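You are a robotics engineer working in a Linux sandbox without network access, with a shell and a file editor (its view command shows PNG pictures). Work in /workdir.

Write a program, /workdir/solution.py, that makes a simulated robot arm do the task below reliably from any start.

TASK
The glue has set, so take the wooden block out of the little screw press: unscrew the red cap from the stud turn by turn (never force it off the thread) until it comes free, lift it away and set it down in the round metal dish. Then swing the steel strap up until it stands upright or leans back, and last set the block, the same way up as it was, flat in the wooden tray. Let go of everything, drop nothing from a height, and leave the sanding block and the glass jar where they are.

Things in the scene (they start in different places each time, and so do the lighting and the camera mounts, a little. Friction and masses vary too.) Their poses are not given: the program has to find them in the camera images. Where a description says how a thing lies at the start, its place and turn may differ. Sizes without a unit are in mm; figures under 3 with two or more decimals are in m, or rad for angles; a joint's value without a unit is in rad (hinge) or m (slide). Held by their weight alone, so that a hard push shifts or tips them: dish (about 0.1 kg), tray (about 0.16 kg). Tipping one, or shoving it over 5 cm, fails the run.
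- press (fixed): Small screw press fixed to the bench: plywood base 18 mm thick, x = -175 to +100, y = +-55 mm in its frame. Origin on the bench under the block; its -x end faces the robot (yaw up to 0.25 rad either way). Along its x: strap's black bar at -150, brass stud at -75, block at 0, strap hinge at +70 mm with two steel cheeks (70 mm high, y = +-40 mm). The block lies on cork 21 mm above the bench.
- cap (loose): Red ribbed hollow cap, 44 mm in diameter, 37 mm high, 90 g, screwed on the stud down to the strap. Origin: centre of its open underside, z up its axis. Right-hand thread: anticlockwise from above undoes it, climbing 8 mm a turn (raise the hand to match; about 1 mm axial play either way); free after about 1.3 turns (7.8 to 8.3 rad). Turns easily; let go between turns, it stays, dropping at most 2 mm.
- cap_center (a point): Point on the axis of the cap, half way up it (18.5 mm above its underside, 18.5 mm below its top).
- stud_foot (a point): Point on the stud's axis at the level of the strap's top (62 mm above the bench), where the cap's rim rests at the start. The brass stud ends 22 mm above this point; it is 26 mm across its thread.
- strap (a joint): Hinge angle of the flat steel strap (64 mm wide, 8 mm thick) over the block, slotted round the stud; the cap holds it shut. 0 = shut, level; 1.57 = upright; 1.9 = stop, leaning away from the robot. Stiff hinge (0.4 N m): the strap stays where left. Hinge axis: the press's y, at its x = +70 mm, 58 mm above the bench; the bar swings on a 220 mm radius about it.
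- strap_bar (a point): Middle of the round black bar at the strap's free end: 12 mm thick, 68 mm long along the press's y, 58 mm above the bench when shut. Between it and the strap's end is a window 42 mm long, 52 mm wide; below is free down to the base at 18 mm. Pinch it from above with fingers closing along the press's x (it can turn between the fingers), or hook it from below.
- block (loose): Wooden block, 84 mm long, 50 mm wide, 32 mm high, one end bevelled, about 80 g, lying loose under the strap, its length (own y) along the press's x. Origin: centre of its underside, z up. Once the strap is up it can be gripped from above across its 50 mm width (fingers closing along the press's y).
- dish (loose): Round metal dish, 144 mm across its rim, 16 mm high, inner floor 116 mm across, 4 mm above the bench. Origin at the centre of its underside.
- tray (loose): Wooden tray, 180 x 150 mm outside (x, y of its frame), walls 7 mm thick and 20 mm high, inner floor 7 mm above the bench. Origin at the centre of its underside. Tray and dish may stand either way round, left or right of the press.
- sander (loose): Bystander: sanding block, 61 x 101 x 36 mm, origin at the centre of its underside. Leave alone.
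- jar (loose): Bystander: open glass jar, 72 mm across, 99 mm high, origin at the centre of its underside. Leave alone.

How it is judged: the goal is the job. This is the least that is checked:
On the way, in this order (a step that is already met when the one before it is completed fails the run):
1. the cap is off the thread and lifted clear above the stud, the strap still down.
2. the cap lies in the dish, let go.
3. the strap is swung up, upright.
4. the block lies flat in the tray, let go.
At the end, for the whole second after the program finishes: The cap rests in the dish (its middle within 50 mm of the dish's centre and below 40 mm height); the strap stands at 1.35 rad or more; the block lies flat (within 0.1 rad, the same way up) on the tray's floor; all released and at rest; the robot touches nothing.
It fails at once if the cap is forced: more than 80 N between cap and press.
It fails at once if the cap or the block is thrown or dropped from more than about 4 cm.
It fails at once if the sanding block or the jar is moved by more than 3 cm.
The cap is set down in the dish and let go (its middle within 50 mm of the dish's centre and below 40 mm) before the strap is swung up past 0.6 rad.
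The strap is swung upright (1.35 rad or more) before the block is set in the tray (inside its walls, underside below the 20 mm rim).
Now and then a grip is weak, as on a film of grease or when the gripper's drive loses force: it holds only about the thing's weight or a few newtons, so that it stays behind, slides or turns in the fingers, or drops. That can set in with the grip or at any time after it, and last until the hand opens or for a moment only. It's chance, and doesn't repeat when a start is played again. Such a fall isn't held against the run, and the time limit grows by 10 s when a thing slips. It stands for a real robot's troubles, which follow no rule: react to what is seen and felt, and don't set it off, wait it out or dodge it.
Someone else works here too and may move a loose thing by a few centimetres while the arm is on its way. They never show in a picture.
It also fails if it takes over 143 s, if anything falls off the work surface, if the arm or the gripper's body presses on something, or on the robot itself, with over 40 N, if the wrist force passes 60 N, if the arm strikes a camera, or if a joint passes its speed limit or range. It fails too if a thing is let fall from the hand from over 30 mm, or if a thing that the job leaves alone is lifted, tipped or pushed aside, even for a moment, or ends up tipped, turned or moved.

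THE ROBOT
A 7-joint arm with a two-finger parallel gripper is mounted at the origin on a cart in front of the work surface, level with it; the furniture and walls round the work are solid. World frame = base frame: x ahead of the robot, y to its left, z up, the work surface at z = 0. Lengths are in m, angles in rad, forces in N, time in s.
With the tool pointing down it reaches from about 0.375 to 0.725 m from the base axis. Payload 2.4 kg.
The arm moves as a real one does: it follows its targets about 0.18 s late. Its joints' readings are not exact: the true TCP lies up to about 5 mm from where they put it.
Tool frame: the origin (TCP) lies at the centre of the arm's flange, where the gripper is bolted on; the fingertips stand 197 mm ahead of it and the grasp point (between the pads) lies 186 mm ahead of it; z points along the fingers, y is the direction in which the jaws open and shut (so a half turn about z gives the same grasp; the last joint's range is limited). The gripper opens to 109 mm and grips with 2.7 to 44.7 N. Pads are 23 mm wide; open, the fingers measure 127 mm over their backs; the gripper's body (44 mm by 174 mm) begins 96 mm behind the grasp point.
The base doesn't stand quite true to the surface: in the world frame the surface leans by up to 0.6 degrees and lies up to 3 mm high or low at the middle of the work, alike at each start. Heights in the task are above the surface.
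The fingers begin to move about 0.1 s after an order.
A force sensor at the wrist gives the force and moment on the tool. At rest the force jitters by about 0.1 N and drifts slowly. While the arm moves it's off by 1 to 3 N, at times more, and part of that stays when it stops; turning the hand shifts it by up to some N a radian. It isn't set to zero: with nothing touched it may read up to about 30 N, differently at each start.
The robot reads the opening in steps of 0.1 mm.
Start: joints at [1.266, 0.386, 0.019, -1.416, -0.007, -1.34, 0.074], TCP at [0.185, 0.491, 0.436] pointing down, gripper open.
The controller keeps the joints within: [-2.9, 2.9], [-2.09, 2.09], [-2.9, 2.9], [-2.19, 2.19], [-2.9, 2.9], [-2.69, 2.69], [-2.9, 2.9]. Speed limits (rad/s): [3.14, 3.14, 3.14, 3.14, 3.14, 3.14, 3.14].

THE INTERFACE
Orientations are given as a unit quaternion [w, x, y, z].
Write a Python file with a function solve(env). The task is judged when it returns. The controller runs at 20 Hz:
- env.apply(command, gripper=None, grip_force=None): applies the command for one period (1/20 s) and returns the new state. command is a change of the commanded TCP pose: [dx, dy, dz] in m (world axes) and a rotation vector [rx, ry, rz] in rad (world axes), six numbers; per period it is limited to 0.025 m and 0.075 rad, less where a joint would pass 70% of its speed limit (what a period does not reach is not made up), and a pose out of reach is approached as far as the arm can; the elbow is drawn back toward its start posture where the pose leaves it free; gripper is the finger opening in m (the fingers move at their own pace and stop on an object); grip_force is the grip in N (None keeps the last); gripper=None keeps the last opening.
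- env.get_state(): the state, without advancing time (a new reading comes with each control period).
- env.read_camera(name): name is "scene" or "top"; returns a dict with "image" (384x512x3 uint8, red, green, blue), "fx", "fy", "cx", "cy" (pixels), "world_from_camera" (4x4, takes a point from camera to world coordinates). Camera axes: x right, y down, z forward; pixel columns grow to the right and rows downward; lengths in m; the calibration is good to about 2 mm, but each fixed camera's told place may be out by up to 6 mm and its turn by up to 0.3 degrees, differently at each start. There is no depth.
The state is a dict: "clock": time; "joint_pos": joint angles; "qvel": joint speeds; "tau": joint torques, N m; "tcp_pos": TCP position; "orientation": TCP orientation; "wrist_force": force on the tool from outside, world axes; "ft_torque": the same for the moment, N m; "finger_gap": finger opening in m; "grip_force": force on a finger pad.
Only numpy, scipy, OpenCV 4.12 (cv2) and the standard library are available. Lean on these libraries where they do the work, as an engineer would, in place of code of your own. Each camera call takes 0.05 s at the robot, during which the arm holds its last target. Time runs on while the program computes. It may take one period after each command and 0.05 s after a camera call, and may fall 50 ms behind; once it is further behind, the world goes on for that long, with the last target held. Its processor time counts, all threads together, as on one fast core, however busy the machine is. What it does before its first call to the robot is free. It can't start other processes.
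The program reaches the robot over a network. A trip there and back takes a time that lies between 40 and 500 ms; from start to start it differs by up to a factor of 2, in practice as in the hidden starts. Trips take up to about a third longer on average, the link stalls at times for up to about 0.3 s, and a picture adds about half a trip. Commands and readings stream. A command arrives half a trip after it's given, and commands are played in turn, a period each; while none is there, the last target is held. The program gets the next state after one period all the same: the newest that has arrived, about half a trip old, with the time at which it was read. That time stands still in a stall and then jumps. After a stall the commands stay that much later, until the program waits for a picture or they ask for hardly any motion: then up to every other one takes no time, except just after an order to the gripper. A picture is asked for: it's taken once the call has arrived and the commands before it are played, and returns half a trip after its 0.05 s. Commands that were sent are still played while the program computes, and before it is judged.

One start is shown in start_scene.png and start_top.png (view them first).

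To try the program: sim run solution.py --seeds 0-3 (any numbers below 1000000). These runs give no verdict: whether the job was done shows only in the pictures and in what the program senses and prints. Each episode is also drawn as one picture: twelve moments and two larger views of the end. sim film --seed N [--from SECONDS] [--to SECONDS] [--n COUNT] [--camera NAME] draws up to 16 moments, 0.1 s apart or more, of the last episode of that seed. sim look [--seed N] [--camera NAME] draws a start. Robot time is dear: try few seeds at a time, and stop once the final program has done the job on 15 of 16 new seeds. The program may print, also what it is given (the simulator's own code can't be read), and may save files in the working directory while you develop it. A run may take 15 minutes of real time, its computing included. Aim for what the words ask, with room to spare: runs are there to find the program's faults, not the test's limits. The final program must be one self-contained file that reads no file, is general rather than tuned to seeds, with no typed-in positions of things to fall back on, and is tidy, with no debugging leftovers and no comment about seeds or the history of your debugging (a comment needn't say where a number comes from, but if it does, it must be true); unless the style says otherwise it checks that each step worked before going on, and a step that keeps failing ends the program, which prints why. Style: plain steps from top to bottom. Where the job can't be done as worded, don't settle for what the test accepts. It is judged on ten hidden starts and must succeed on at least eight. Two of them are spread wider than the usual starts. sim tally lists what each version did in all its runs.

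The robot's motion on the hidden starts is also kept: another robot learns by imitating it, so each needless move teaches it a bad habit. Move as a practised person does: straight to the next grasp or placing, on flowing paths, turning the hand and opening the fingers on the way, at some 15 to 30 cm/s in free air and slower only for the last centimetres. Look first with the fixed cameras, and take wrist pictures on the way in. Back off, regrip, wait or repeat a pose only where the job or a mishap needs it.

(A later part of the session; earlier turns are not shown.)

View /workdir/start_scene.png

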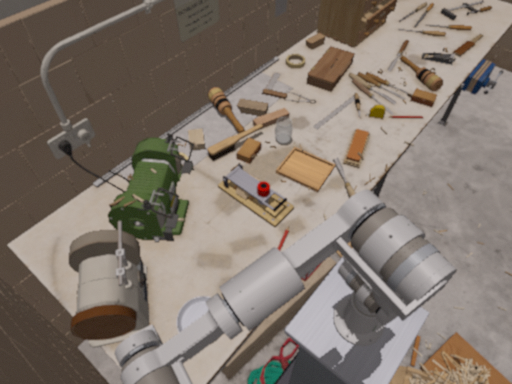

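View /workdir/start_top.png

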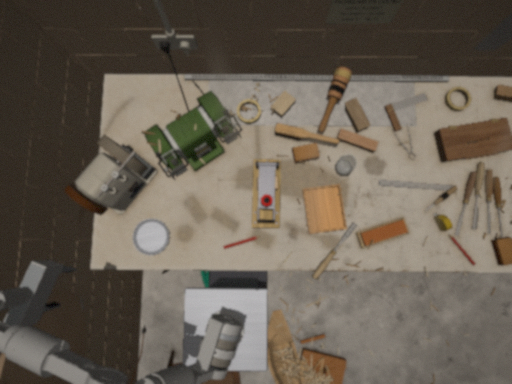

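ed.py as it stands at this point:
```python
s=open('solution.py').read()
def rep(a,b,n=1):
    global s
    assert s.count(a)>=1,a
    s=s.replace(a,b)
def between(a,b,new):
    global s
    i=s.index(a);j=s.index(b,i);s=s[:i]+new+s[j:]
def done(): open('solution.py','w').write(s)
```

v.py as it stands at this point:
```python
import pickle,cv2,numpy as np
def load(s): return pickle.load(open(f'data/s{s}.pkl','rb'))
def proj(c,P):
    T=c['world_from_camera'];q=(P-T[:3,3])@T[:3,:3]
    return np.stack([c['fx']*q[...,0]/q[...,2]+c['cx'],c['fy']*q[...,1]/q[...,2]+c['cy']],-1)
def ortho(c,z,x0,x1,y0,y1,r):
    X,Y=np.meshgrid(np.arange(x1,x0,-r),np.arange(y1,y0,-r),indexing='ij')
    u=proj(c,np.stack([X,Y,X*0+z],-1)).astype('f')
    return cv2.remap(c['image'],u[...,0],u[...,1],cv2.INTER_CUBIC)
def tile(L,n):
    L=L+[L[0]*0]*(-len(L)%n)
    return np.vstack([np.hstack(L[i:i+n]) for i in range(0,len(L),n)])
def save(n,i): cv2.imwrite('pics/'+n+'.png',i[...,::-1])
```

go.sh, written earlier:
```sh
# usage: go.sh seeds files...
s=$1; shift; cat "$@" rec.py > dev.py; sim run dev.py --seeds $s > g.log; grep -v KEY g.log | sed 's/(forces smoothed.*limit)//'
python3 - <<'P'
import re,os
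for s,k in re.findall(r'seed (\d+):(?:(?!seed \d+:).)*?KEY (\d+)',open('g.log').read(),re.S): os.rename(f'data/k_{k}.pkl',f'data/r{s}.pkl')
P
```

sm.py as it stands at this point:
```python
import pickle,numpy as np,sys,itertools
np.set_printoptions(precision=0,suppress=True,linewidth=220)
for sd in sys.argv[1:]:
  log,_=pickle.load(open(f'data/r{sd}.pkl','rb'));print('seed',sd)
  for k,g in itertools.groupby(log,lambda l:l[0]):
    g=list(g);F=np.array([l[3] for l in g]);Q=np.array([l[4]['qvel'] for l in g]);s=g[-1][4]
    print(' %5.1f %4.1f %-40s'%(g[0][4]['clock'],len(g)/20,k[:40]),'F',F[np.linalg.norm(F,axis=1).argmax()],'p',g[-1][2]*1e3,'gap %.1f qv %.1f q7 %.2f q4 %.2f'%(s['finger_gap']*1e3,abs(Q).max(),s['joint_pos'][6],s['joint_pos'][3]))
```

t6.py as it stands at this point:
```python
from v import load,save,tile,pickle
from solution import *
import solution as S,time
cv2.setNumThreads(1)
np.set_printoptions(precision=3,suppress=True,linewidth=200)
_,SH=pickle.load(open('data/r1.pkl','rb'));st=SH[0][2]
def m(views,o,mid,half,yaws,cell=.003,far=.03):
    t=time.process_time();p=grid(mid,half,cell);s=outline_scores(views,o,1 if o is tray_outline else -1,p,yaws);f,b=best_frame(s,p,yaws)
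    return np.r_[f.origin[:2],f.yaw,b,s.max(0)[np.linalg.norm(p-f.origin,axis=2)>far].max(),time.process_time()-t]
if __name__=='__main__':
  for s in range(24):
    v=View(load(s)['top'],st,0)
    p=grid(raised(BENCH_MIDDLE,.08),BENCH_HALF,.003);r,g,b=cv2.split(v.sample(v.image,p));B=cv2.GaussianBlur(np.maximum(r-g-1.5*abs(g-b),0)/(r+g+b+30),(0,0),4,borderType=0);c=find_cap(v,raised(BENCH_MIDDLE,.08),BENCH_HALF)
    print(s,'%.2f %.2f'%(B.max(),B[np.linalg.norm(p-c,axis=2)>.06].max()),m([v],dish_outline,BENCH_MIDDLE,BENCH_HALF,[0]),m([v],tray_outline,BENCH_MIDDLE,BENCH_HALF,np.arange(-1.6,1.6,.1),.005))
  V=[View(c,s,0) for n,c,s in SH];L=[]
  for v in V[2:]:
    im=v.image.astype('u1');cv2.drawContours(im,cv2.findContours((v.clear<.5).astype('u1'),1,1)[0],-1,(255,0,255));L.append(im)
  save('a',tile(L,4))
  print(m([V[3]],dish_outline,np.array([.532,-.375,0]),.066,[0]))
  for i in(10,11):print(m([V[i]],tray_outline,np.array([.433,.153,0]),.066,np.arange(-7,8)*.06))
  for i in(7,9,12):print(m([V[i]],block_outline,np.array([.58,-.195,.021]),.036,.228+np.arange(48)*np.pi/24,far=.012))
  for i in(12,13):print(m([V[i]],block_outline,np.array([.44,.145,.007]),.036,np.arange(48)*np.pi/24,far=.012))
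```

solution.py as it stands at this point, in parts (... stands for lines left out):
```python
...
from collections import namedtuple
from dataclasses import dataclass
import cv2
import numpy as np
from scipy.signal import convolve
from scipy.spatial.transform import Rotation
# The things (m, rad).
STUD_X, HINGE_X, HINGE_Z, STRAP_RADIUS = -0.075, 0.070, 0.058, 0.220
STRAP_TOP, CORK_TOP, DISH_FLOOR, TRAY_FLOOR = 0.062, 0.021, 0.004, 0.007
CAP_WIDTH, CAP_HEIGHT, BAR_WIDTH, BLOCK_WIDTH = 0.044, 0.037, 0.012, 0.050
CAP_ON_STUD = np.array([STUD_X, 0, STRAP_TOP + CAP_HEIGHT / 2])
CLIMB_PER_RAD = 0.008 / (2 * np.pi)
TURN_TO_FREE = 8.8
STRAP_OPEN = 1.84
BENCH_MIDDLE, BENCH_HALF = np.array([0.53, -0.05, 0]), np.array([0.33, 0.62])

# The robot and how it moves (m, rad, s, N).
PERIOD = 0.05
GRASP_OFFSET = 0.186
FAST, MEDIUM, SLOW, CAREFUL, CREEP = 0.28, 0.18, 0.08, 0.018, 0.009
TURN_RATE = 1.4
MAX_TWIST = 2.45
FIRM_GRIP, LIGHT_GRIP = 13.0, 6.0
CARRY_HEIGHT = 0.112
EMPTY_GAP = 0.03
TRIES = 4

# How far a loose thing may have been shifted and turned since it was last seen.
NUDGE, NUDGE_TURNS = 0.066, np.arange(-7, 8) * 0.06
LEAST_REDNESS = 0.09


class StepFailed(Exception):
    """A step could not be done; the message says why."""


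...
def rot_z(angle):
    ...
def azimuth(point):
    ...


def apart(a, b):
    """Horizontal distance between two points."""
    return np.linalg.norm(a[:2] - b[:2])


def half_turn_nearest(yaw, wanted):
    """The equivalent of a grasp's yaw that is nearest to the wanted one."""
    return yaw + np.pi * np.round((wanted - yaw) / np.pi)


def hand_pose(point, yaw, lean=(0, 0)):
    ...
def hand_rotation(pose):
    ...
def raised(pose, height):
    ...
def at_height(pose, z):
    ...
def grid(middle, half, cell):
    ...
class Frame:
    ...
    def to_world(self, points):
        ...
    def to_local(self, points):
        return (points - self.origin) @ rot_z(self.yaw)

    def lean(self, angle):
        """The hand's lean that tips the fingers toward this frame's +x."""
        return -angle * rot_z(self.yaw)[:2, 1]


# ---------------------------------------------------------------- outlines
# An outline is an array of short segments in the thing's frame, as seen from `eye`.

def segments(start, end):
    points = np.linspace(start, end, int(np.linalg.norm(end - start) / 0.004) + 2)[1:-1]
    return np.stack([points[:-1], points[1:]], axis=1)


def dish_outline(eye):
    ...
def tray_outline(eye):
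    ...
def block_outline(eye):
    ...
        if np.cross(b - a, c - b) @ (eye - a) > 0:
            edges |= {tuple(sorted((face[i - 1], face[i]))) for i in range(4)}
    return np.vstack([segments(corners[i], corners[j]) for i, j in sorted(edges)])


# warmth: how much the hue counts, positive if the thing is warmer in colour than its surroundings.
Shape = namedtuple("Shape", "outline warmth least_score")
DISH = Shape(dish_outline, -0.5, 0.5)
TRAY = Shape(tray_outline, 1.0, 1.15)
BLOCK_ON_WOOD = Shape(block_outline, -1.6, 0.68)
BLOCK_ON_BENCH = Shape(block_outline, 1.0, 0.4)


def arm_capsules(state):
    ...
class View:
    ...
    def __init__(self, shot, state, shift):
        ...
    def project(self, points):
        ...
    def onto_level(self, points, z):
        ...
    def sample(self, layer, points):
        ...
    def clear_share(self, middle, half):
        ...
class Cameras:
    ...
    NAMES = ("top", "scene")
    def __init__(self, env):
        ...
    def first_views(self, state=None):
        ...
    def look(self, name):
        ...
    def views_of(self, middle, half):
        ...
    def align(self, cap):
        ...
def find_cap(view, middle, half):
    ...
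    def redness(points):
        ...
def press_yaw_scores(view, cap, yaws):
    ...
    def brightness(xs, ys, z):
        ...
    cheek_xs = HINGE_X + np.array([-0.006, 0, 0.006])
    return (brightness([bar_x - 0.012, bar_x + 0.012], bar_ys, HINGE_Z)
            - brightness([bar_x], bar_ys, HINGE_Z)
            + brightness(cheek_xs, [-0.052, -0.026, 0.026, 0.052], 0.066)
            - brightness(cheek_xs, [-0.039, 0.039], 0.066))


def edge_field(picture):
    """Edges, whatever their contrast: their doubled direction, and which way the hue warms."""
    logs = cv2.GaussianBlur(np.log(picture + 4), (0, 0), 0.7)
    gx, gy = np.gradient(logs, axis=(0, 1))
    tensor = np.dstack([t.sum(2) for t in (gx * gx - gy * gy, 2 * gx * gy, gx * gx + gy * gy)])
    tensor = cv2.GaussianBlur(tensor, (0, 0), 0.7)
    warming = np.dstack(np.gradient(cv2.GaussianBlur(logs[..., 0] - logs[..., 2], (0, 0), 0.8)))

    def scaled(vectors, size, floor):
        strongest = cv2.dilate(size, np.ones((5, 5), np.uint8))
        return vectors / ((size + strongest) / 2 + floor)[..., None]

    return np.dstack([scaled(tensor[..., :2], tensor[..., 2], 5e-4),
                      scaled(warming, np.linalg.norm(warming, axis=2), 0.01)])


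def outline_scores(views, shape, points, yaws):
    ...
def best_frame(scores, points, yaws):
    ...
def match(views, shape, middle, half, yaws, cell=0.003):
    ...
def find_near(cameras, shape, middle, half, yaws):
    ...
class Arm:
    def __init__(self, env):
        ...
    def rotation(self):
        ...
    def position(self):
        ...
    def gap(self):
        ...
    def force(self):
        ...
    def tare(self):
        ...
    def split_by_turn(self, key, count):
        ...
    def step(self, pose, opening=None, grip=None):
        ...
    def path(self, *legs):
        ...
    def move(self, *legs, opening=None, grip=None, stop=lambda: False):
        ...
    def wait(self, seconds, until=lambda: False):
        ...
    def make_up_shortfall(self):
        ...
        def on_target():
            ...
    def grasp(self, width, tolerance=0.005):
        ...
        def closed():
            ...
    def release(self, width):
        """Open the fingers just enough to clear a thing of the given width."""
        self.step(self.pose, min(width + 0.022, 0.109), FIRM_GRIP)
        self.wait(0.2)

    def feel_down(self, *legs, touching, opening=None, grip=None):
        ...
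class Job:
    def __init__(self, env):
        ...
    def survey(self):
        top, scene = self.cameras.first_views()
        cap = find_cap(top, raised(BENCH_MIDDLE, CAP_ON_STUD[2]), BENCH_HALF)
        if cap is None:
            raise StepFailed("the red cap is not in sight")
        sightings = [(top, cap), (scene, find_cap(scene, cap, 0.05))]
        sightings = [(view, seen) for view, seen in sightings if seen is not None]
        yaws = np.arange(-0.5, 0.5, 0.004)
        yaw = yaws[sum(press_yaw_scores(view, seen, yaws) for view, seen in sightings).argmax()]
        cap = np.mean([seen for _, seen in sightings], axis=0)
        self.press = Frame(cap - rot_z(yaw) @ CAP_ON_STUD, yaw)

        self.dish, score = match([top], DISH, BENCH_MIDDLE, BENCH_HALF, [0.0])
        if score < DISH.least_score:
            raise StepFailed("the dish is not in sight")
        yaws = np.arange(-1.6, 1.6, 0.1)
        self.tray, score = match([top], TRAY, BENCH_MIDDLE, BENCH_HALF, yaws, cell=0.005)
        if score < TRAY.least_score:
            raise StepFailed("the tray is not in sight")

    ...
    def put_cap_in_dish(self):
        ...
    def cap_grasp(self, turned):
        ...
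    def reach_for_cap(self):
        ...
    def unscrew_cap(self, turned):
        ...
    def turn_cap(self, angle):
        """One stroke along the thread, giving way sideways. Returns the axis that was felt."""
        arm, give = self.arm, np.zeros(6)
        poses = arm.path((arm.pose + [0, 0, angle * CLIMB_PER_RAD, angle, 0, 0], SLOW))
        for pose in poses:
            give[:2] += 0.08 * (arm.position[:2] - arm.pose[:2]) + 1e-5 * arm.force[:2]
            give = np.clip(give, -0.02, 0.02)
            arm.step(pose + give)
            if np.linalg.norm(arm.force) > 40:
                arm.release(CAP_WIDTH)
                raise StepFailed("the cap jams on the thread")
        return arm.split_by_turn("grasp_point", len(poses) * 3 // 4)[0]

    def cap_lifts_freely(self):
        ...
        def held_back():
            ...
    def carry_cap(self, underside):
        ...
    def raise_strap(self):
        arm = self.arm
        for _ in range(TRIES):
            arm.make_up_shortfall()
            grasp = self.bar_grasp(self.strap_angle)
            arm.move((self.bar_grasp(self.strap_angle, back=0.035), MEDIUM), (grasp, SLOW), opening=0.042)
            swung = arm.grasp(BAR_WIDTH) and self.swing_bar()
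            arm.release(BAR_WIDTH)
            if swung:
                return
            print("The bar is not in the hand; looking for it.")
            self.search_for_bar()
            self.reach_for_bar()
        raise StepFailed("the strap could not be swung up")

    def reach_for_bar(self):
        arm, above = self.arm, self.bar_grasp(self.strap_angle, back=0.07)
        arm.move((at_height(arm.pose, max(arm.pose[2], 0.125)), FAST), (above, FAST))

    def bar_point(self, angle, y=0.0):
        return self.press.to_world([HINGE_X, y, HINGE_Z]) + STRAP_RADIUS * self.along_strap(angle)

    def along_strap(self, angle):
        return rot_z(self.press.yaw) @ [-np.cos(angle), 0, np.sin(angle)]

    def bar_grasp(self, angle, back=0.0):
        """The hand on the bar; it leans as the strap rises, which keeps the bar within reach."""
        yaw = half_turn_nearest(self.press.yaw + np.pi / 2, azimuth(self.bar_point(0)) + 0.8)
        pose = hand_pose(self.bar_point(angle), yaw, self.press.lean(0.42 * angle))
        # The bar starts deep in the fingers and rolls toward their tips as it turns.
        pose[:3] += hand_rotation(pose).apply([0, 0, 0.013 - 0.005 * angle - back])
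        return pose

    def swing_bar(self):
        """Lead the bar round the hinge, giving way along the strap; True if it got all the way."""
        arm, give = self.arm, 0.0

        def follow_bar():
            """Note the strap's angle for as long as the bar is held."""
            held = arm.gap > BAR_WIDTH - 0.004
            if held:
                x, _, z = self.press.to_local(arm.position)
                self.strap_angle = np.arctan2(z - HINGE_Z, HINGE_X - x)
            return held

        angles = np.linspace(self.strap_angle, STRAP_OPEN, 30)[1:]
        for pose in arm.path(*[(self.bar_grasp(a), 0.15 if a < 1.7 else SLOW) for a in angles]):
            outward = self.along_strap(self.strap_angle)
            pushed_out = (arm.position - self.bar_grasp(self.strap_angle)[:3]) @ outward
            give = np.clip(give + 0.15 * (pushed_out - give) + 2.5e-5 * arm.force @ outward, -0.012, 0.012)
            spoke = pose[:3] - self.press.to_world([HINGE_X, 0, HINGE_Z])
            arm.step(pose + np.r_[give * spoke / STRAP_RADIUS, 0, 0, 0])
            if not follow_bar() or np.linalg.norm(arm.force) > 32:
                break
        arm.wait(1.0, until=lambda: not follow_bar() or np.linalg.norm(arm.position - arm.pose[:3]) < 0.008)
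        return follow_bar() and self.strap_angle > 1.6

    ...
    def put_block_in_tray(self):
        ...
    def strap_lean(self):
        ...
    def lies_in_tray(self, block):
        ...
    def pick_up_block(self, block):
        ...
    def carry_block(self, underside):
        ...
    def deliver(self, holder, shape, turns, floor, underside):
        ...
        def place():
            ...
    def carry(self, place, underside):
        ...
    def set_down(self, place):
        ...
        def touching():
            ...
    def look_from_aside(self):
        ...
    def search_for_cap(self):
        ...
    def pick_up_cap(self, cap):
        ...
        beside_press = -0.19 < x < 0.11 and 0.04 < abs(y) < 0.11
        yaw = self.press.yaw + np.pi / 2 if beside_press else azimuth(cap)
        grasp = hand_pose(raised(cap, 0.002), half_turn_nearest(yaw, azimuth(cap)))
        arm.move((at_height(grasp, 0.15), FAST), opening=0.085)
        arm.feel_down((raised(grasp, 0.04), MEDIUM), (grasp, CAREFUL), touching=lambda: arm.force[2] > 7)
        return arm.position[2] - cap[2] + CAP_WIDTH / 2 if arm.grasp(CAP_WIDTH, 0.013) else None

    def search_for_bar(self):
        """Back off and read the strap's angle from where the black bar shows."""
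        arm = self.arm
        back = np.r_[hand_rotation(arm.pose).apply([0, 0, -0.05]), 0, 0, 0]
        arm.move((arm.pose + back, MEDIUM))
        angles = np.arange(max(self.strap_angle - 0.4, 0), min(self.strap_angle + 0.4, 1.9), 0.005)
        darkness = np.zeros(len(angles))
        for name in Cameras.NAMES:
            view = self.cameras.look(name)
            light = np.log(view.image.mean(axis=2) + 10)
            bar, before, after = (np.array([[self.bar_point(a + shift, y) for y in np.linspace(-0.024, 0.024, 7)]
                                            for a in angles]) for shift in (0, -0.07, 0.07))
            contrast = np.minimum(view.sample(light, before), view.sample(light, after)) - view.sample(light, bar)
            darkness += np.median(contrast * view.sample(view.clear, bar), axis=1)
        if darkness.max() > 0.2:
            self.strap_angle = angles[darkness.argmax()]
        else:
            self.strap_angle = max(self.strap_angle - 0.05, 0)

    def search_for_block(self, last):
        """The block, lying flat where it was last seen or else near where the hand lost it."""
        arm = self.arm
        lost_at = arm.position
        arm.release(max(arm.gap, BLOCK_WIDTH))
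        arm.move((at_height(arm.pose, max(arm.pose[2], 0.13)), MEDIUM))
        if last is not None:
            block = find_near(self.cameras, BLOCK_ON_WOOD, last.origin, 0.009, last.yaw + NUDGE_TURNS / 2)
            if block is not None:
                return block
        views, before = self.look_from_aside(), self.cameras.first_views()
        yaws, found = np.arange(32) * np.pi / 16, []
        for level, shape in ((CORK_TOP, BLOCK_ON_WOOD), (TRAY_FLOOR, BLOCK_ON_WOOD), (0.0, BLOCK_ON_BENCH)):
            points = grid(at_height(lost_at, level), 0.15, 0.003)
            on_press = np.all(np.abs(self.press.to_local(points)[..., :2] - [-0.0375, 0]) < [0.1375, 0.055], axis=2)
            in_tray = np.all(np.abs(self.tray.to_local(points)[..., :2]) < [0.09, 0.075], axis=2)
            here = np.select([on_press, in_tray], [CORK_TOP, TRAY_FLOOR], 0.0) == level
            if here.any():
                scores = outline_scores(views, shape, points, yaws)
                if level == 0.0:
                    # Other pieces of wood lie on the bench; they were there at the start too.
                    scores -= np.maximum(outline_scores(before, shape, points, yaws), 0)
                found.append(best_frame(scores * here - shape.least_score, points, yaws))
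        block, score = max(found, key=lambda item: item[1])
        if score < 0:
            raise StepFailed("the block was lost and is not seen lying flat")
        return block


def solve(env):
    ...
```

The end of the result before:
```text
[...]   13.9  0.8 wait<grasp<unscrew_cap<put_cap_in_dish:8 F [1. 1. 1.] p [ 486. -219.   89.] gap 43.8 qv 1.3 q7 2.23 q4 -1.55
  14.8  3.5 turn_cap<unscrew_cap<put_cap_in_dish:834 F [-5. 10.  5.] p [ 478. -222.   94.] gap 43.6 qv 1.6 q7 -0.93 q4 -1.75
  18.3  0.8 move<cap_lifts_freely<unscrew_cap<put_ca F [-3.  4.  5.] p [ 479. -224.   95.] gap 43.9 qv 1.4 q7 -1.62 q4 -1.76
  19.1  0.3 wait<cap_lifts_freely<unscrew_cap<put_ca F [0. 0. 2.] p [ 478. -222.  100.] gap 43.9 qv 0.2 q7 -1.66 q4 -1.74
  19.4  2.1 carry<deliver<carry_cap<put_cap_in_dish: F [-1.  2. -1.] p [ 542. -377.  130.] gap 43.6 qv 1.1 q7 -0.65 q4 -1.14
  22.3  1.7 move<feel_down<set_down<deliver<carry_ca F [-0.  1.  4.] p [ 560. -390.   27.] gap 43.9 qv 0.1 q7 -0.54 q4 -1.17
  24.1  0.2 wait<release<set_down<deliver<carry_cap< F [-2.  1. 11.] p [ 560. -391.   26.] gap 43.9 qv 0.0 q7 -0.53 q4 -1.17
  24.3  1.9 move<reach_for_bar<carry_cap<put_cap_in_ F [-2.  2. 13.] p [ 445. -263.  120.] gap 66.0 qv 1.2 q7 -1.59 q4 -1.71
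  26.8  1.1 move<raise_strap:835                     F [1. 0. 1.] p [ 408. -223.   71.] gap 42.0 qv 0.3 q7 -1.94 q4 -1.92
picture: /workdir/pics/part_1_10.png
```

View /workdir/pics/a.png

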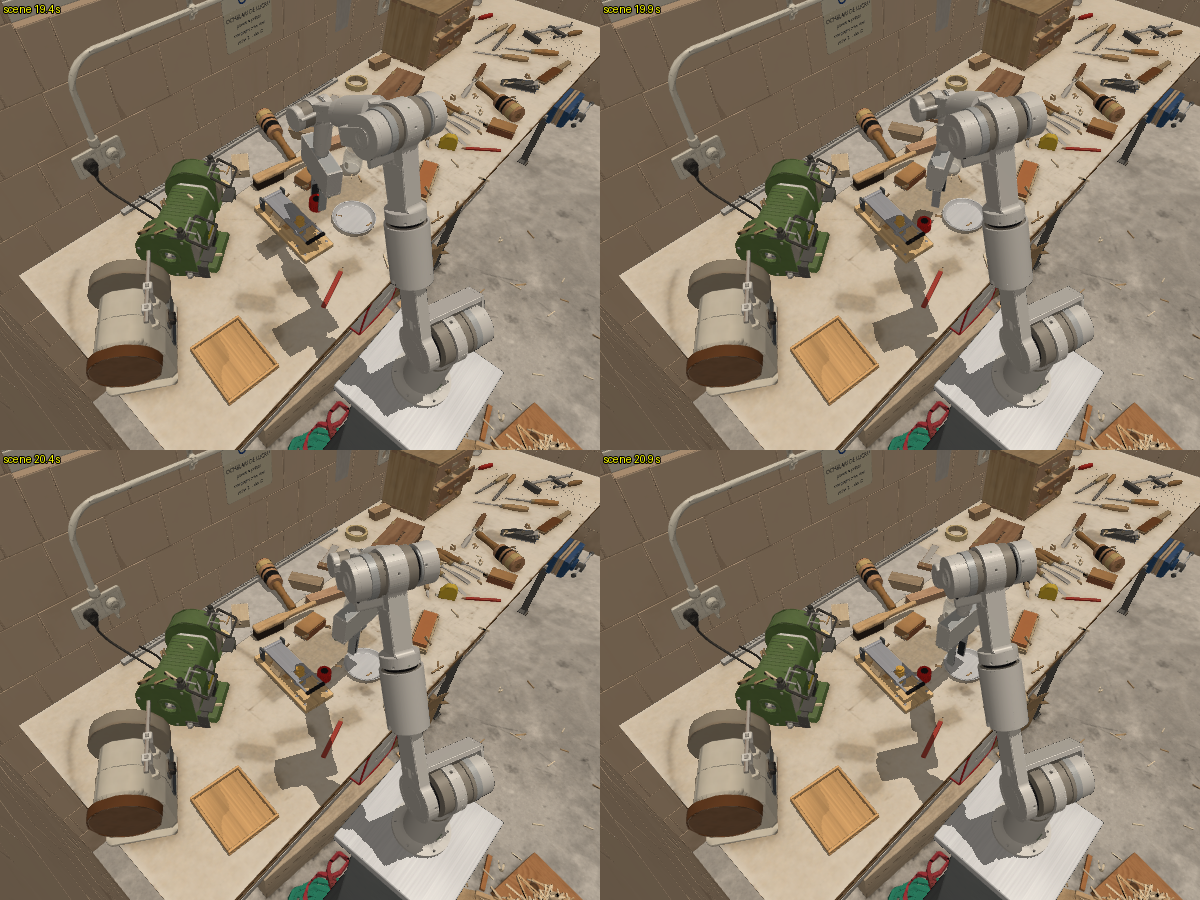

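```bash
cd /workdir; python3 - <<'E'
from ed import *
between("            on_press = np.all","        block, score = max(found",'''            x, y, _ = np.moveaxis(self.press.to_local(points), 2, 0)
            on_press = (-0.175 < x) & (x < 0.1) & (np.abs(y) < 0.055)
            in_tray = np.all(np.abs(self.tray.to_local(points)[..., :2]) < [0.09, 0.075], axis=2)
            here = np.select([on_press, in_tray], [CORK_TOP, TRAY_FLOOR], 0.0) == level
            if here.any():
                # What already looked like the block at the start, away from the strap, is not it.
                away = ~(on_press & (np.abs(y) < 0.035))
                decoys = np.maximum(outline_scores(before, shape, points, yaws), 0) * away
                scores = (outline_scores(views, shape, points, yaws) - decoys) * here
                found.append(best_frame(scores - shape.least_score, points, yaws))
''')
rep('''(scene, find_cap(scene, cap, 0.05))]
        sightings = [(view, seen) for view, seen in sightings if seen is not None]''','''(scene, find_cap(scene, cap, 0.05))]
        if sightings[1][1] is None or scene.clear_share(cap, 0.04) < 0.9:
            sightings.pop()''')
done()
E
cat > t10.py <<'E'
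from t6 import *
for sd in(2,3,4,5,6,7,8,20,21):
    _,SH=pickle.load(open(f'data/r{sd}.pkl','rb'));n,c,s=SH[2];p=s['tcp_pos']*[1,1,0]+[.01,0,0]
    n2,c2,s2=SH[-2]
    print(sd,m([View(c,s,0)],DISH,p,.066,[0],far=.02),m([View(c2,s2,0)],TRAY,s2['tcp_pos']*[1,1,0],.066,NUDGE_TURNS,far=.02))
E
sed -i 's/outline_scores(views,o,1 if o is tray_outline else -1,p,yaws)/outline_scores(views,o,p,yaws)/' t6.py; python3 t10.py
echo "_PLAN=[('turn_cap',1,69,.075),('carry<deliver<carry_block',6,6,.062)]" > pa.py
echo "_PLAN=[('cap_lifts',1,99,.06),('carry<deliver<carry_cap',1,12,.06),('swing_bar',20,30,.1),('carry<deliver<carry_block',36,6,.065)]" > pb.py
bash go.sh 11 solution.py dbg.py inj.py pa.py; python3 sm.py 11| awk '$2>0.15' | cut -c1-130 | head -18; bash go.sh 14 solution.py dbg.py inj.py pb.py
```

```text
2 [ 0.466 -0.273  0.     0.779  0.386  0.009] [ 0.404  0.21  -0.06   1.629  0.983  0.07 ]
3 [0.421 0.273 0.    0.643 0.3   0.007] [ 0.489 -0.396  0.12   1.46   0.79   0.071]
4 [0.421 0.193 0.    0.63  0.264 0.007] [ 0.448 -0.268 -0.12   1.605  0.867  0.067]
5 [ 0.555 -0.391  0.     0.653  0.267  0.006] [0.366 0.269 0.06  1.701 1.044 0.068]
6 [ 0.43  -0.317  0.     0.612  0.288  0.006] [0.378 0.21  0.12  1.663 0.898 0.067]
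7 [ 0.499 -0.44   0.     0.602  0.34   0.006] [0.453 0.207 0.06  1.605 0.945 0.072]
8 [ 0.577 -0.393  0.     0.555  0.321  0.006] [0.466 0.087 0.06  1.554 0.857 0.065]
20 [0.492 0.211 0.    0.685 0.4   0.006] [ 0.464 -0.361 -0.06   1.403  0.891  0.07 ]
21 [ 0.528 -0.384  0.     0.634  0.327  0.007] [0.399 0.196 0.18  1.658 0.896 0.07 ]
seed 11: ran (55.62 s, 0.66 s of it while the program computed)
  peaks : {'wrist_N': 22.6, 'joint_speed': 0.44}
  printed:
    dish_ ['T'] [ 0.359 -0.305] off [-171. -255.] yaw 0.00 score 0.89
    tray_ ['T'] [0.405 0.215] off [-125.  265.] yaw 0.10 score 1.62
    INJ turn_cap
    dish_ ['S'] [ 0.362 -0.299] off [3. 6.] yaw 0.00 score 0.91
    block ['S'] [ 0.566 -0.076] off [3. 3.] yaw -0.22 score 1.40
    INJ carry<deliver<carry_block
    The block is not in the hand; looking for it.
    block ['T'] [ 0.56  -0.079] off [-6. -3.] yaw -0.22 score 1.47
    tray_ ['S'] [0.405 0.218] off [0. 3.] yaw 0.10 score 1.55
    block ['S'] [0.398 0.22 ] off [3. 3.] yaw -1.47 score 1.36
    Done: the cap is in the dish, the strap is up and the block is in the tray.
seed 11 drawn, picture: /workdir/pics/film_48_11.png
1 run
seed 11
   1.3  3.9 move<reach_for_cap<put_cap_in_dish:836   F [-2.  6.  1.] p [486. -63. 101.] gap 85.0 qv 0.9 q7 2.23 q4 -1.67
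   5.2  0.8 wait<grasp<unscrew_cap<put_cap_in_dish:8 F [ 1. -1. -1.] p [486. -63.  83.] gap 43.4 qv 0.2 q7 2.29 q4 -1.71
   6.0  3.5 turn_cap<unscrew_cap<put_cap_in_dish:836 F [ 1. -1. -1.] p [488. -60.  89.] gap 75.0 qv 1.3 q7 -1.27 q4 -1.88
   9.6  0.2 wait<release<unscrew_cap<put_cap_in_dish F [ 0. -1. -0.] p [488. -60.  89.] gap 75.0 qv 1.1 q7 -1.54 q4 -1.88
   9.8  3.5 move<unscrew_cap<put_cap_in_dish:836     F [ 1. -1. -1.] p [487. -57.  89.] gap 66.0 qv 1.3 q7 1.86 q4 -1.68
  13.4  0.6 wait<grasp<unscrew_cap<put_cap_in_dish:8 F [ 3. -3. -1.] p [488. -62.  90.] gap 43.5 qv 1.1 q7 2.21 q4 -1.68
  14.0  3.5 turn_cap<unscrew_cap<put_cap_in_dish:836 F [ 5. -3. -2.] p [489. -61.  94.] gap 43.5 qv 1.3 q7 -1.30 q4 -1.85
  17.5  0.7 move<cap_lifts_freely<unscrew_cap<put_ca F [ 3. -1. -7.] p [489. -61.  96.] gap 43.8 qv 1.3 q7 -1.67 q4 -1.85
  18.2  0.2 wait<release<unscrew_cap<put_cap_in_dish F [  4.  -1. -12.] p [489. -63. 102.] gap 43.8 qv 0.2 q7 -1.69 q4 -1.83
  18.4  3.5 move<unscrew_cap<put_cap_in_dish:836     F [  5.  -2. -22.] p [490. -59.  92.] gap 66.0 qv 1.3 q7 1.83 q4 -1.66
  22.0  0.6 wait<grasp<unscrew_cap<put_cap_in_dish:8 F [ 2. -0. -1.] p [491. -61.  90.] gap 43.9 qv 1.1 q7 2.19 q4 -1.67
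  22.6  3.5 turn_cap<unscrew_cap<put_cap_in_dish:836 F [ 6. -1. -1.] p [489. -64.  95.] gap 43.9 qv 1.3 q7 -1.30 q4 -1.85
  26.2  0.8 move<cap_lifts_freely<unscrew_cap<put_ca F [ 4. -0.  3.] p [489. -63.  99.] gap 44.1 qv 1.2 q7 -1.68 q4 -1.84
  27.0  2.4 carry<deliver<carry_cap<put_cap_in_dish: F [ 3. -0. -2.] p [ 358. -295.   89.] gap 43.9 qv 0.8 q7 -0.73 q4 -1.83
  29.9  1.8 move<feel_down<set_down<deliver<carry_ca F [-1.  1.  4.] p [ 353. -300.   25.] gap 44.1 qv 0.1 q7 -0.72 q4 -1.90
  31.7  0.2 wait<release<set_down<deliver<carry_cap< F [-2.  2. 13.] p [ 353. -300.   24.] gap 44.1 qv 0.1 q7 -0.72 q4 -1.91
  31.9  1.8 move<reach_for_bar<carry_cap<put_cap_in_ F [-1.  2. 15.] p [ 404. -107.  120.] gap 66.1 qv 0.6 q7 -1.15 q4 -1.98
seed 14: ran (79.8 s, 0.86 s of it while the program computed)
  peaks : {'wrist_N': 7.5, 'joint_speed': 0.45}
  printed:
    dish_ ['T'] [ 0.455 -0.383] off [ -75. -333.] yaw 0.00 score 1.01
    tray_ ['T'] [0.415 0.195] off [-115.  245.] yaw 0.20 score 1.74
    INJ carry<deliver<carry_cap
    The cap is not in the hand; looking for it.
    cap [ 0.45057377 -0.22713007  0.0865    ]
    dish_ ['S'] [ 0.449 -0.38 ] off [-6.  3.] yaw 0.00 score 0.68
    The cap is not in the hand; looking for it.
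    dish_ ['T', 'S'] [ 0.452 -0.389] off [ 3. -9.] yaw 0.00 score 0.87
    tray_ ['T', 'S'] [0.415 0.192] off [ 0. -3.] yaw 0.20 score 1.59
    cap [ 0.44608042 -0.23326301  0.0895    ]
    dish_ ['S'] [ 0.449 -0.38 ] off [-3.  9.] yaw 0.00 score 0.68
    The cap is not in the hand; looking for it.
    dish_ ['T', 'S'] [ 0.452 -0.386] off [ 3. -6.] yaw 0.00 score 0.88
    tray_ ['T', 'S'] [0.415 0.192] off [0. 0.] yaw 0.20 score 1.59
    cap [ 0.45531447 -0.21772276  0.0885    ]
    The cap is not in the hand; looking for it.
    dish_ ['T', 'S'] [ 0.452 -0.386] off [0. 0.] yaw 0.00 score 0.87
    tray_ ['T', 'S'] [0.415 0.192] off [0. 0.] yaw 0.20 score 1.57
    cap [ 0.45413298 -0.21868911  0.0885    ]
    Stopped: the cap could not be brought to the dish.
seed 14 drawn, picture: /workdir/pics/film_49_14.png
1 run
```

```bash
cd /workdir; python3 - <<'E'
from ed import *
rep("give[:2] += 0.08 * (arm.position[:2] - arm.pose[:2]) + 1e-5 * arm.force[:2]","give[:2] += 0.1 * beyond(arm.position[:2] - arm.pose[:2], 0.0025)\n            give[:2] += 2e-5 * beyond(arm.force[:2], 2.0)")
rep("def half_turn_nearest",'''def beyond(vector, slack):
    """What is left of a vector after shortening it by the slack."""
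    return vector * (1 - slack / max(np.linalg.norm(vector), slack))


def half_turn_nearest''')
rep("0.109), FIRM_GRIP)","0.109))")
rep("Shape(dish_outline, -0.5, 0.5)","Shape(dish_outline, -0.5, 0.47)")
done()
E
cat >> dbg.py <<'E'
_tc=Job.turn_cap
def _t(s,a):
    p=s.press.to_world(CAP_ON_STUD)[:2];r=_tc(s,a);print('axis shift',np.round((r-p)*1e3,1));return r
Job.turn_cap=_t
E
echo "_PLAN=[('cap_lifts',1,15,.06),('carry<deliver<carry_cap',1,12,.06),('swing_bar',20,12,.1),('carry<deliver<carry_block',33,6,.065)]" > pb.py
bash go.sh 14 solution.py dbg.py inj.py pb.py
cat > pc.py <<'E'
_sv=Job.survey
def _s(s): _sv(s); s.press.origin=s.press.origin+[.007,.007,0]
Job.survey=_s
E
bash go.sh 16 solution.py dbg.py pc.py;python3 sm.py 16| awk '$2>0.15' | cut -c1-130
```

```text
seed 14: ran (63.3 s, 0.37 s of it while the program computed)
  peaks : {'wrist_N': 9.29, 'joint_speed': 0.42}
  printed:
    dish_ ['T'] [ 0.455 -0.383] off [ -75. -333.] yaw 0.00 score 1.01
    tray_ ['T'] [0.415 0.195] off [-115.  245.] yaw 0.20 score 1.74
    axis shift [-2.1 -3.5]
    axis shift [-0.2  0.4]
    INJ cap_lifts
    INJ carry<deliver<carry_cap
    The cap is not in the hand; looking for it.
    cap [ 0.45177001 -0.22481604  0.0865    ]
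    axis shift [-0.6 -0.8]
    dish_ ['S'] [ 0.449 -0.377] off [-6.  6.] yaw 0.00 score 0.68
    INJ swing_bar
    The bar is not in the hand; looking for it.
    angle 1.3020224113757037 1.352022411375704
    The bar is not in the hand; looking for it.
    angle 1.352022411375704 1.3520224113757044
    The bar is not in the hand; looking for it.
    angle 1.3520224113757044 1.352022411375705
    The bar is not in the hand; looking for it.
    angle 1.352022411375705 1.3520224113757053
    Stopped: the strap could not be swung up.
seed 14 drawn, picture: /workdir/pics/film_50_14.png
1 run
seed 16: ran (43.29 s, 0.53 s of it while the program computed)
  peaks : {'wrist_N': 14.21, 'joint_speed': 0.45}; upsets: ['dish was moved 20 mm at 4.8 s']
  printed:
    dish_ ['T'] [ 0.377 -0.317] off [-153. -267.] yaw 0.00 score 1.05
    tray_ ['T'] [0.42  0.145] off [-110.  195.] yaw 0.00 score 1.71
    axis shift [-5.8 -6.4]
    axis shift [-0.8 -1.9]
    dish_ ['S'] [ 0.395 -0.308] off [18.  9.] yaw 0.00 score 0.73
    block ['S'] [ 0.568 -0.114] off [-3.  3.] yaw -0.08 score 1.02
    tray_ ['S'] [0.42  0.151] off [0. 6.] yaw -0.06 score 1.69
    block ['S'] [0.413 0.152] off [3. 0.] yaw -1.63 score 1.40
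    Done: the cap is in the dish, the strap is up and the block is in the tray.
seed 16 drawn, picture: /workdir/pics/film_51_16.png
1 run
seed 16
   1.2  4.0 move<reach_for_cap<put_cap_in_dish:842   F [ 1.  9. -0.] p [ 503. -102.  102.] gap 85.0 qv 0.9 q7 2.23 q4 -1.60
   5.2  0.8 wait<grasp<unscrew_cap<put_cap_in_dish:8 F [ 3. -3. -2.] p [ 504. -105.   84.] gap 43.5 qv 0.3 q7 2.29 q4 -1.64
   6.0  3.5 turn_cap<_t<unscrew_cap<put_cap_in_dish: F [ 4. -9. -6.] p [ 493. -116.   89.] gap 43.4 qv 1.3 q7 -1.25 q4 -1.84
   9.6  0.2 wait<release<unscrew_cap<put_cap_in_dish F [ 8. -8. -7.] p [ 495. -117.   90.] gap 43.4 qv 1.2 q7 -1.52 q4 -1.84
   9.8  3.6 move<unscrew_cap<put_cap_in_dish:842     F [10. -7. -8.] p [ 497. -106.   89.] gap 66.0 qv 1.3 q7 1.87 q4 -1.63
  13.4  0.6 wait<grasp<unscrew_cap<put_cap_in_dish:8 F [ 1. -3. -1.] p [ 498. -108.   89.] gap 43.5 qv 1.1 q7 2.22 q4 -1.63
  14.1  3.5 turn_cap<_t<unscrew_cap<put_cap_in_dish: F [ 3. -1. -2.] p [ 495. -115.   95.] gap 43.5 qv 1.3 q7 -1.26 q4 -1.81
  17.6  0.8 move<cap_lifts_freely<unscrew_cap<put_ca F [ 3. -2. -2.] p [ 496. -113.   98.] gap 43.8 qv 1.3 q7 -1.67 q4 -1.80
  18.4  2.3 carry<deliver<carry_cap<put_cap_in_dish: F [-1.  0. -3.] p [ 378. -304.   98.] gap 43.5 qv 0.9 q7 -0.70 q4 -1.76
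  21.2  1.8 move<feel_down<set_down<deliver<carry_ca F [-1.  0.  3.] p [ 385. -309.   25.] gap 43.8 qv 0.1 q7 -0.67 q4 -1.82
  23.1  0.2 wait<release<set_down<deliver<carry_cap< F [-2.  2. 13.] p [ 386. -309.   24.] gap 43.6 qv 0.0 q7 -0.67 q4 -1.82
  23.3  1.9 move<reach_for_bar<carry_cap<put_cap_in_ F [-2.  2. 13.] p [ 415. -154.  120.] gap 66.0 qv 0.9 q7 -1.35 q4 -1.92
  25.7  1.1 move<raise_strap:843                     F [ 1.  0. -1.] p [ 423. -105.   68.] gap 42.0 qv 0.3 q7 -1.57 q4 -2.00
  26.8  0.7 wait<grasp<raise_strap:843               F [-2.  1.  1.] p [ 422. -105.   46.] gap 11.8 qv 0.3 q7 -1.59 q4 -2.01
  27.4  3.4 swing_bar<raise_strap:843                F [-11.   4.   8.] p [ 681. -126.  275.] gap 11.8 qv 0.3 q7 -1.73 q4 -1.67
  30.8  0.2 wait<swing_bar<raise_strap:843           F [-3. -3. -8.] p [ 696. -127.  271.] gap 11.8 qv 0.2 q7 -1.73 q4 -1.66
  31.1  0.2 wait<release<raise_strap:843             F [-3. -3. -8.] p [ 701. -127.  270.] gap 11.8 qv 0.1 q7 -1.74 q4 -1.66
  31.2  1.6 move<put_block_in_tray:844               F [-3. -3. -8.] p [ 570. -116.  184.] gap 74.0 qv 1.0 q7 -1.66 q4 -1.61
  33.4  1.0 move<feel_down<pick_up_block<put_block_i F [-1.  0.  1.] p [ 569. -117.   62.] gap 74.0 qv 0.3 q7 -1.65 q4 -1.62
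  34.4  0.6 wait<grasp<pick_up_block<put_block_in_tr F [-2.  1.  2.] p [ 569. -117.   40.] gap 51.0 qv 0.2 q7 -1.65 q4 -1.64
  35.0  2.8 carry<deliver<carry_block<put_block_in_t F [-1. -1. -3.] p [426. 122. 115.] gap 51.0 qv 1.4 q7 0.20 q4 -1.84
  38.5  1.6 move<feel_down<set_down<deliver<carry_bl F [0. 0. 4.] p [411. 152.  27.] gap 50.8 qv 0.2 q7 0.34 q4 -1.96
  40.2  0.2 wait<release<set_down<deliver<carry_bloc F [0. 1. 5.] p [411. 152.  25.] gap 50.0 qv 0.0 q7 0.34 q4 -1.96
  40.4  0.8 move<carry_block<put_block_in_tray:844   F [-1.  2. 13.] p [410. 150.  53.] gap 72.6 qv 0.5 q7 0.37 q4 -1.94
```

```bash
cd /workdir; cat > t11.py <<'E'
from v import save,tile,pickle
from solution import *
_,SH=pickle.load(open('data/r14.pkl','rb'));print([(n,round(s['clock'],1)) for n,c,s in SH]);L=[]
for k in(5,6,8):
    v=View(SH[int(SH[k][0]=='scene')][1],SH[1][2],0);c=find_cap(v,np.array([.48,-.18,.0805]),.1);ys=np.arange(-.4,.4,.004);y=ys[press_yaw_scores(v,c,ys).argmax()];f=Frame(c-rot_z(y)@CAP_ON_STUD,y)
    u=v.project(f.to_world([.0,0,.17])).astype(int)-[45,55]
    im=cv2.resize(SH[k][1]['image'][u[1]:u[1]+110,u[0]:u[0]+90],None,fx=7,fy=7,interpolation=cv2.INTER_CUBIC)
    for a in np.arange(0,1.9,.2):
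        for yy in(-.034,.034):cv2.circle(im,((v.project(f.to_world([.07-.22*np.cos(a),yy,.058+.22*np.sin(a)]))-u+.5)*7).astype(int),3,(255,0,255),-1)
    L.append(im)
save('a',tile(L,3))
E
python3 t11.py
```

View /workdir/pics/a.png

```text
[('top', 0.3), ('scene', 0.8), ('scene', 20.9), ('scene', 32.2), ('top', 37.3), ('top', 43.1), ('scene', 43.6), ('top', 49.1), ('scene', 49.6), ('top', 54.9), ('scene', 55.4), ('top', 60.8), ('scene', 61.2)]
```

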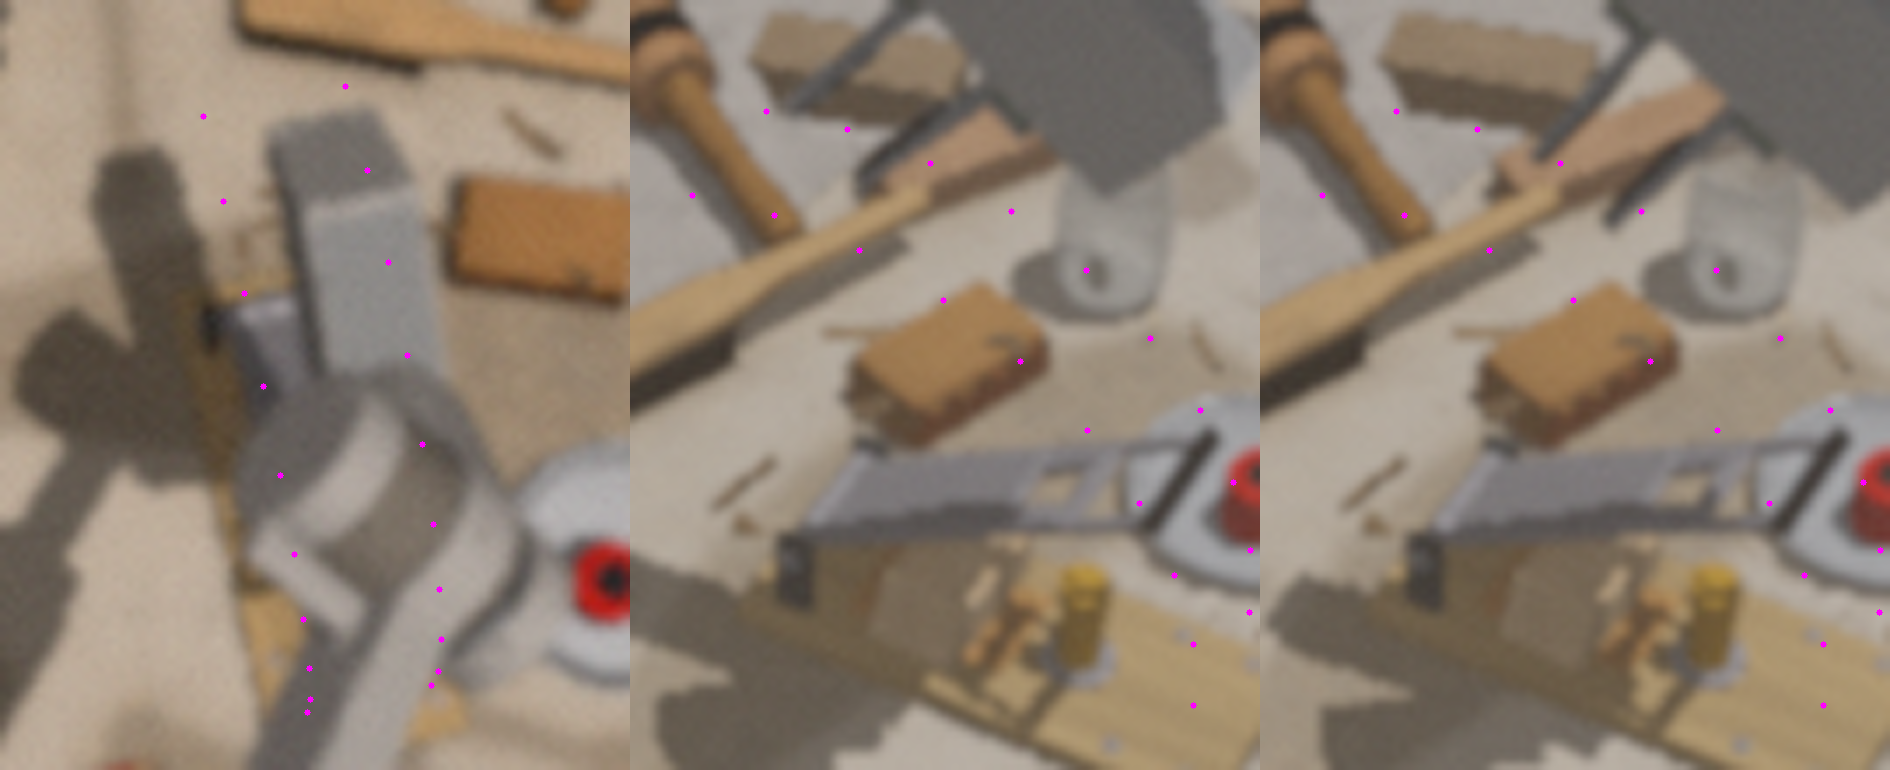

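```bash
cd /workdir; python3 - <<'E'
from ed import *
between("    def search_for_bar","    def search_for_block",'''    def search_for_bar(self):
        """Back off and read the strap's angle from the pictures."""
        arm = self.arm
        arm.move((arm.pose + np.r_[hand_rotation(arm.pose).apply([0, 0, -0.06]), 0, 0, 0], MEDIUM))
        before = self.cameras.first_views()
        angles = np.arange(0, 1.9, 0.005)
        scores = bar_scores(self.cameras.look("scene"), before[1], self.press, angles)
        if scores.max() < LEAST_BAR_CONTRAST:
            scores = sum(bar_scores(view, first, self.press, angles)
                         for view, first in zip(self.look_from_aside(), before))
        if scores.max() < LEAST_BAR_CONTRAST:
            raise StepFailed("the strap's bar is not in sight")
        self.strap_angle = angles[scores.argmax()]

''')
between("    def bar_point","    def bar_grasp","")
rep("self.bar_point(","bar_point(self.press, ");rep("self.along_strap(","along_strap(self.press, ")
rep('''

# ---------------------------------------------------------------- outlines''','''

def along_strap(press, angle):
    return rot_z(press.yaw) @ [-np.cos(angle), 0, np.sin(angle)]


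def bar_point(press, angle):
    return press.to_world([HINGE_X, 0, HINGE_Z]) + STRAP_RADIUS * along_strap(press, angle)


# ---------------------------------------------------------------- outlines''')
rep("def edge_field",'''def bar_scores(view, first_view, press, angles):
    """For each angle of the strap: how clearly a dark line shows where its bar would be."""
    across = np.linspace(-0.024, 0.024, 7)[:, None] * rot_z(press.yaw)[:, 1]
    lines = [np.array([bar_point(press, a + shift) + across for a in angles])
             for shift in (-0.07, 0, 0.07)]

    def contrast(picture):
        light = np.log(picture.image.mean(axis=2) + 10)
        below, bar, above = (picture.sample(light, line) for line in lines)
        return np.maximum(np.minimum(below, above) - bar, 0)

    decoys = contrast(first_view) * (angles[:, None] > 0.15)
    return np.median((contrast(view) - decoys) * view.sample(view.clear, lines[1]), axis=1)


def edge_field''')
rep("LEAST_REDNESS = 0.09","LEAST_REDNESS, LEAST_BAR_CONTRAST = 0.09, 0.3")
rep("held = arm.gap > BAR_WIDTH - 0.004","held = -0.004 < arm.gap - BAR_WIDTH < 0.012")
rep('''            self.search_for_bar()
            self.reach_for_bar()
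''','''            self.search_for_bar()
            self.reach_for_bar()
            if self.strap_angle > STRAP_BACK:
                return
''')
rep("self.strap_angle > 1.6","self.strap_angle > STRAP_BACK");rep("STRAP_OPEN = 1.84","STRAP_OPEN, STRAP_BACK = 1.84, 1.65")
done()
E
cat > t12.py <<'E'
import pickle
from solution import *
for sd,ks in((14,(3,6,8)),(2,(2,4,6)),(3,(4,6)),(4,(4,6)),(5,(2,4)),(6,(2,4)),(7,(2,4)),(9,(7,8,9)),(10,(8,9))):
    _,SH=pickle.load(open(f'data/r{sd}.pkl','rb'));V=[View(c,s,0) for n,c,s in SH]
    v=V[1];c=find_cap(v,np.array([.5,-.15,.0805]),.1);ys=np.arange(-.4,.4,.004);y=ys[press_yaw_scores(v,c,ys).argmax()];f=Frame(c-rot_z(y)@CAP_ON_STUD,y)
    A=np.arange(0,1.9,.005)
    for k in ks:
        if SH[k][0]=='scene':s=bar_scores(V[k],v,f,A);a=A[s.argmax()];print(sd,k,'%.2f %.2f %.2f'%(a,s.max(),s[abs(A-a)>.12].max()))
E
python3 t12.py;bash go.sh 14 solution.py dbg.py inj.py pb.py
```

```text
14 3 0.00 0.15 0.01
14 6 0.54 0.75 0.04
14 8 0.55 0.75 0.05
2 2 0.00 0.96 0.02
2 4 0.29 0.00 0.00
2 6 1.84 1.19 0.17
3 4 1.87 0.58 0.01
3 6 1.87 0.57 0.02
4 4 0.00 0.00 0.00
4 6 1.85 0.97 0.06
5 2 0.00 0.64 0.02
5 4 1.90 0.60 0.00
6 2 0.00 0.25 0.00
6 4 1.87 0.99 0.00
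7 2 0.00 0.37 0.03
7 4 1.85 0.88 0.00
9 8 0.00 0.64 0.00
9 9 1.86 0.89 0.00
10 8 0.00 0.38 0.00
10 9 1.87 0.60 0.00
seed 14: ran (83.78 s, 3.12 s of it while the program computed)
  peaks : {'wrist_N': 11.31, 'joint_speed': 0.47}
  printed:
    dish_ ['T'] [ 0.455 -0.383] off [ -75. -333.] yaw 0.00 score 1.01
    tray_ ['T'] [0.415 0.195] off [-115.  245.] yaw 0.20 score 1.74
    axis shift [-2.1 -3.5]
    axis shift [-0.2 -1.8]
    INJ cap_lifts
    INJ carry<deliver<carry_cap
    The cap is not in the hand; looking for it.
    cap [ 0.45177224 -0.22697221  0.0865    ]
    axis shift [-0.1 -0.8]
    dish_ ['S'] [ 0.449 -0.38 ] off [-6.  3.] yaw 0.00 score 0.68
    The bar is not in the hand; looking for it.
    angle 0.47755702519410026 0.545
    INJ swing_bar
    block ['S'] [ 0.525 -0.21 ] off [0. 3.] yaw 0.20 score 0.90
    INJ carry<deliver<carry_block
    The block is not in the hand; looking for it.
    block ['T'] [ 0.519 -0.213] off [-6. -3.] yaw 0.41 score -0.20
    dish_ ['T', 'S'] [ 0.452 -0.389] off [ 3. -9.] yaw 0.00 score 0.94
    tray_ ['T', 'S'] [0.415 0.192] off [ 0. -3.] yaw 0.20 score 1.53
    cand (Frame(origin=array([0.34343392, 0.10318534, 0.007     ]), yaw=np.float64(0.9817477042468103)), np.float64(-0.46184920835339194))
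    cand (Frame(origin=array([0.44543392, 0.02818534, 0.        ]), yaw=np.float64(5.890486225480862)), np.float64(0.4559400044907417))
    The block is not in the hand; looking for it.
    block ['S'] [0.454 0.019] off [ 9. -9.] yaw 6.10 score -0.03
    block ['S', 'T'] [0.454 0.019] off [ 9. -9.] yaw 6.04 score -0.02
    dish_ ['T', 'S'] [ 0.452 -0.389] off [0. 0.] yaw 0.00 score 0.84
    tray_ ['T', 'S'] [0.415 0.192] off [0. 0.] yaw 0.20 score 1.54
    cand (Frame(origin=array([0.37391693, 0.1653201 , 0.007     ]), yaw=np.float64(4.123340357836604)), np.float64(-0.3041527050733567))
    cand (Frame(origin=array([0.44291693, 0.0303201 , 0.        ]), yaw=np.float64(5.890486225480862)), np.float64(0.6247240057218938))
    tray_ ['S'] [0.415 0.195] off [0. 3.] yaw 0.20 score 1.56
    block ['S'] [0.399 0.193] off [-6.  0.] yaw 1.77 score 1.26
    Done: the cap is in the dish, the strap is up and the block is in the tray.
seed 14 drawn, picture: /workdir/pics/film_52_14.png
1 run
```

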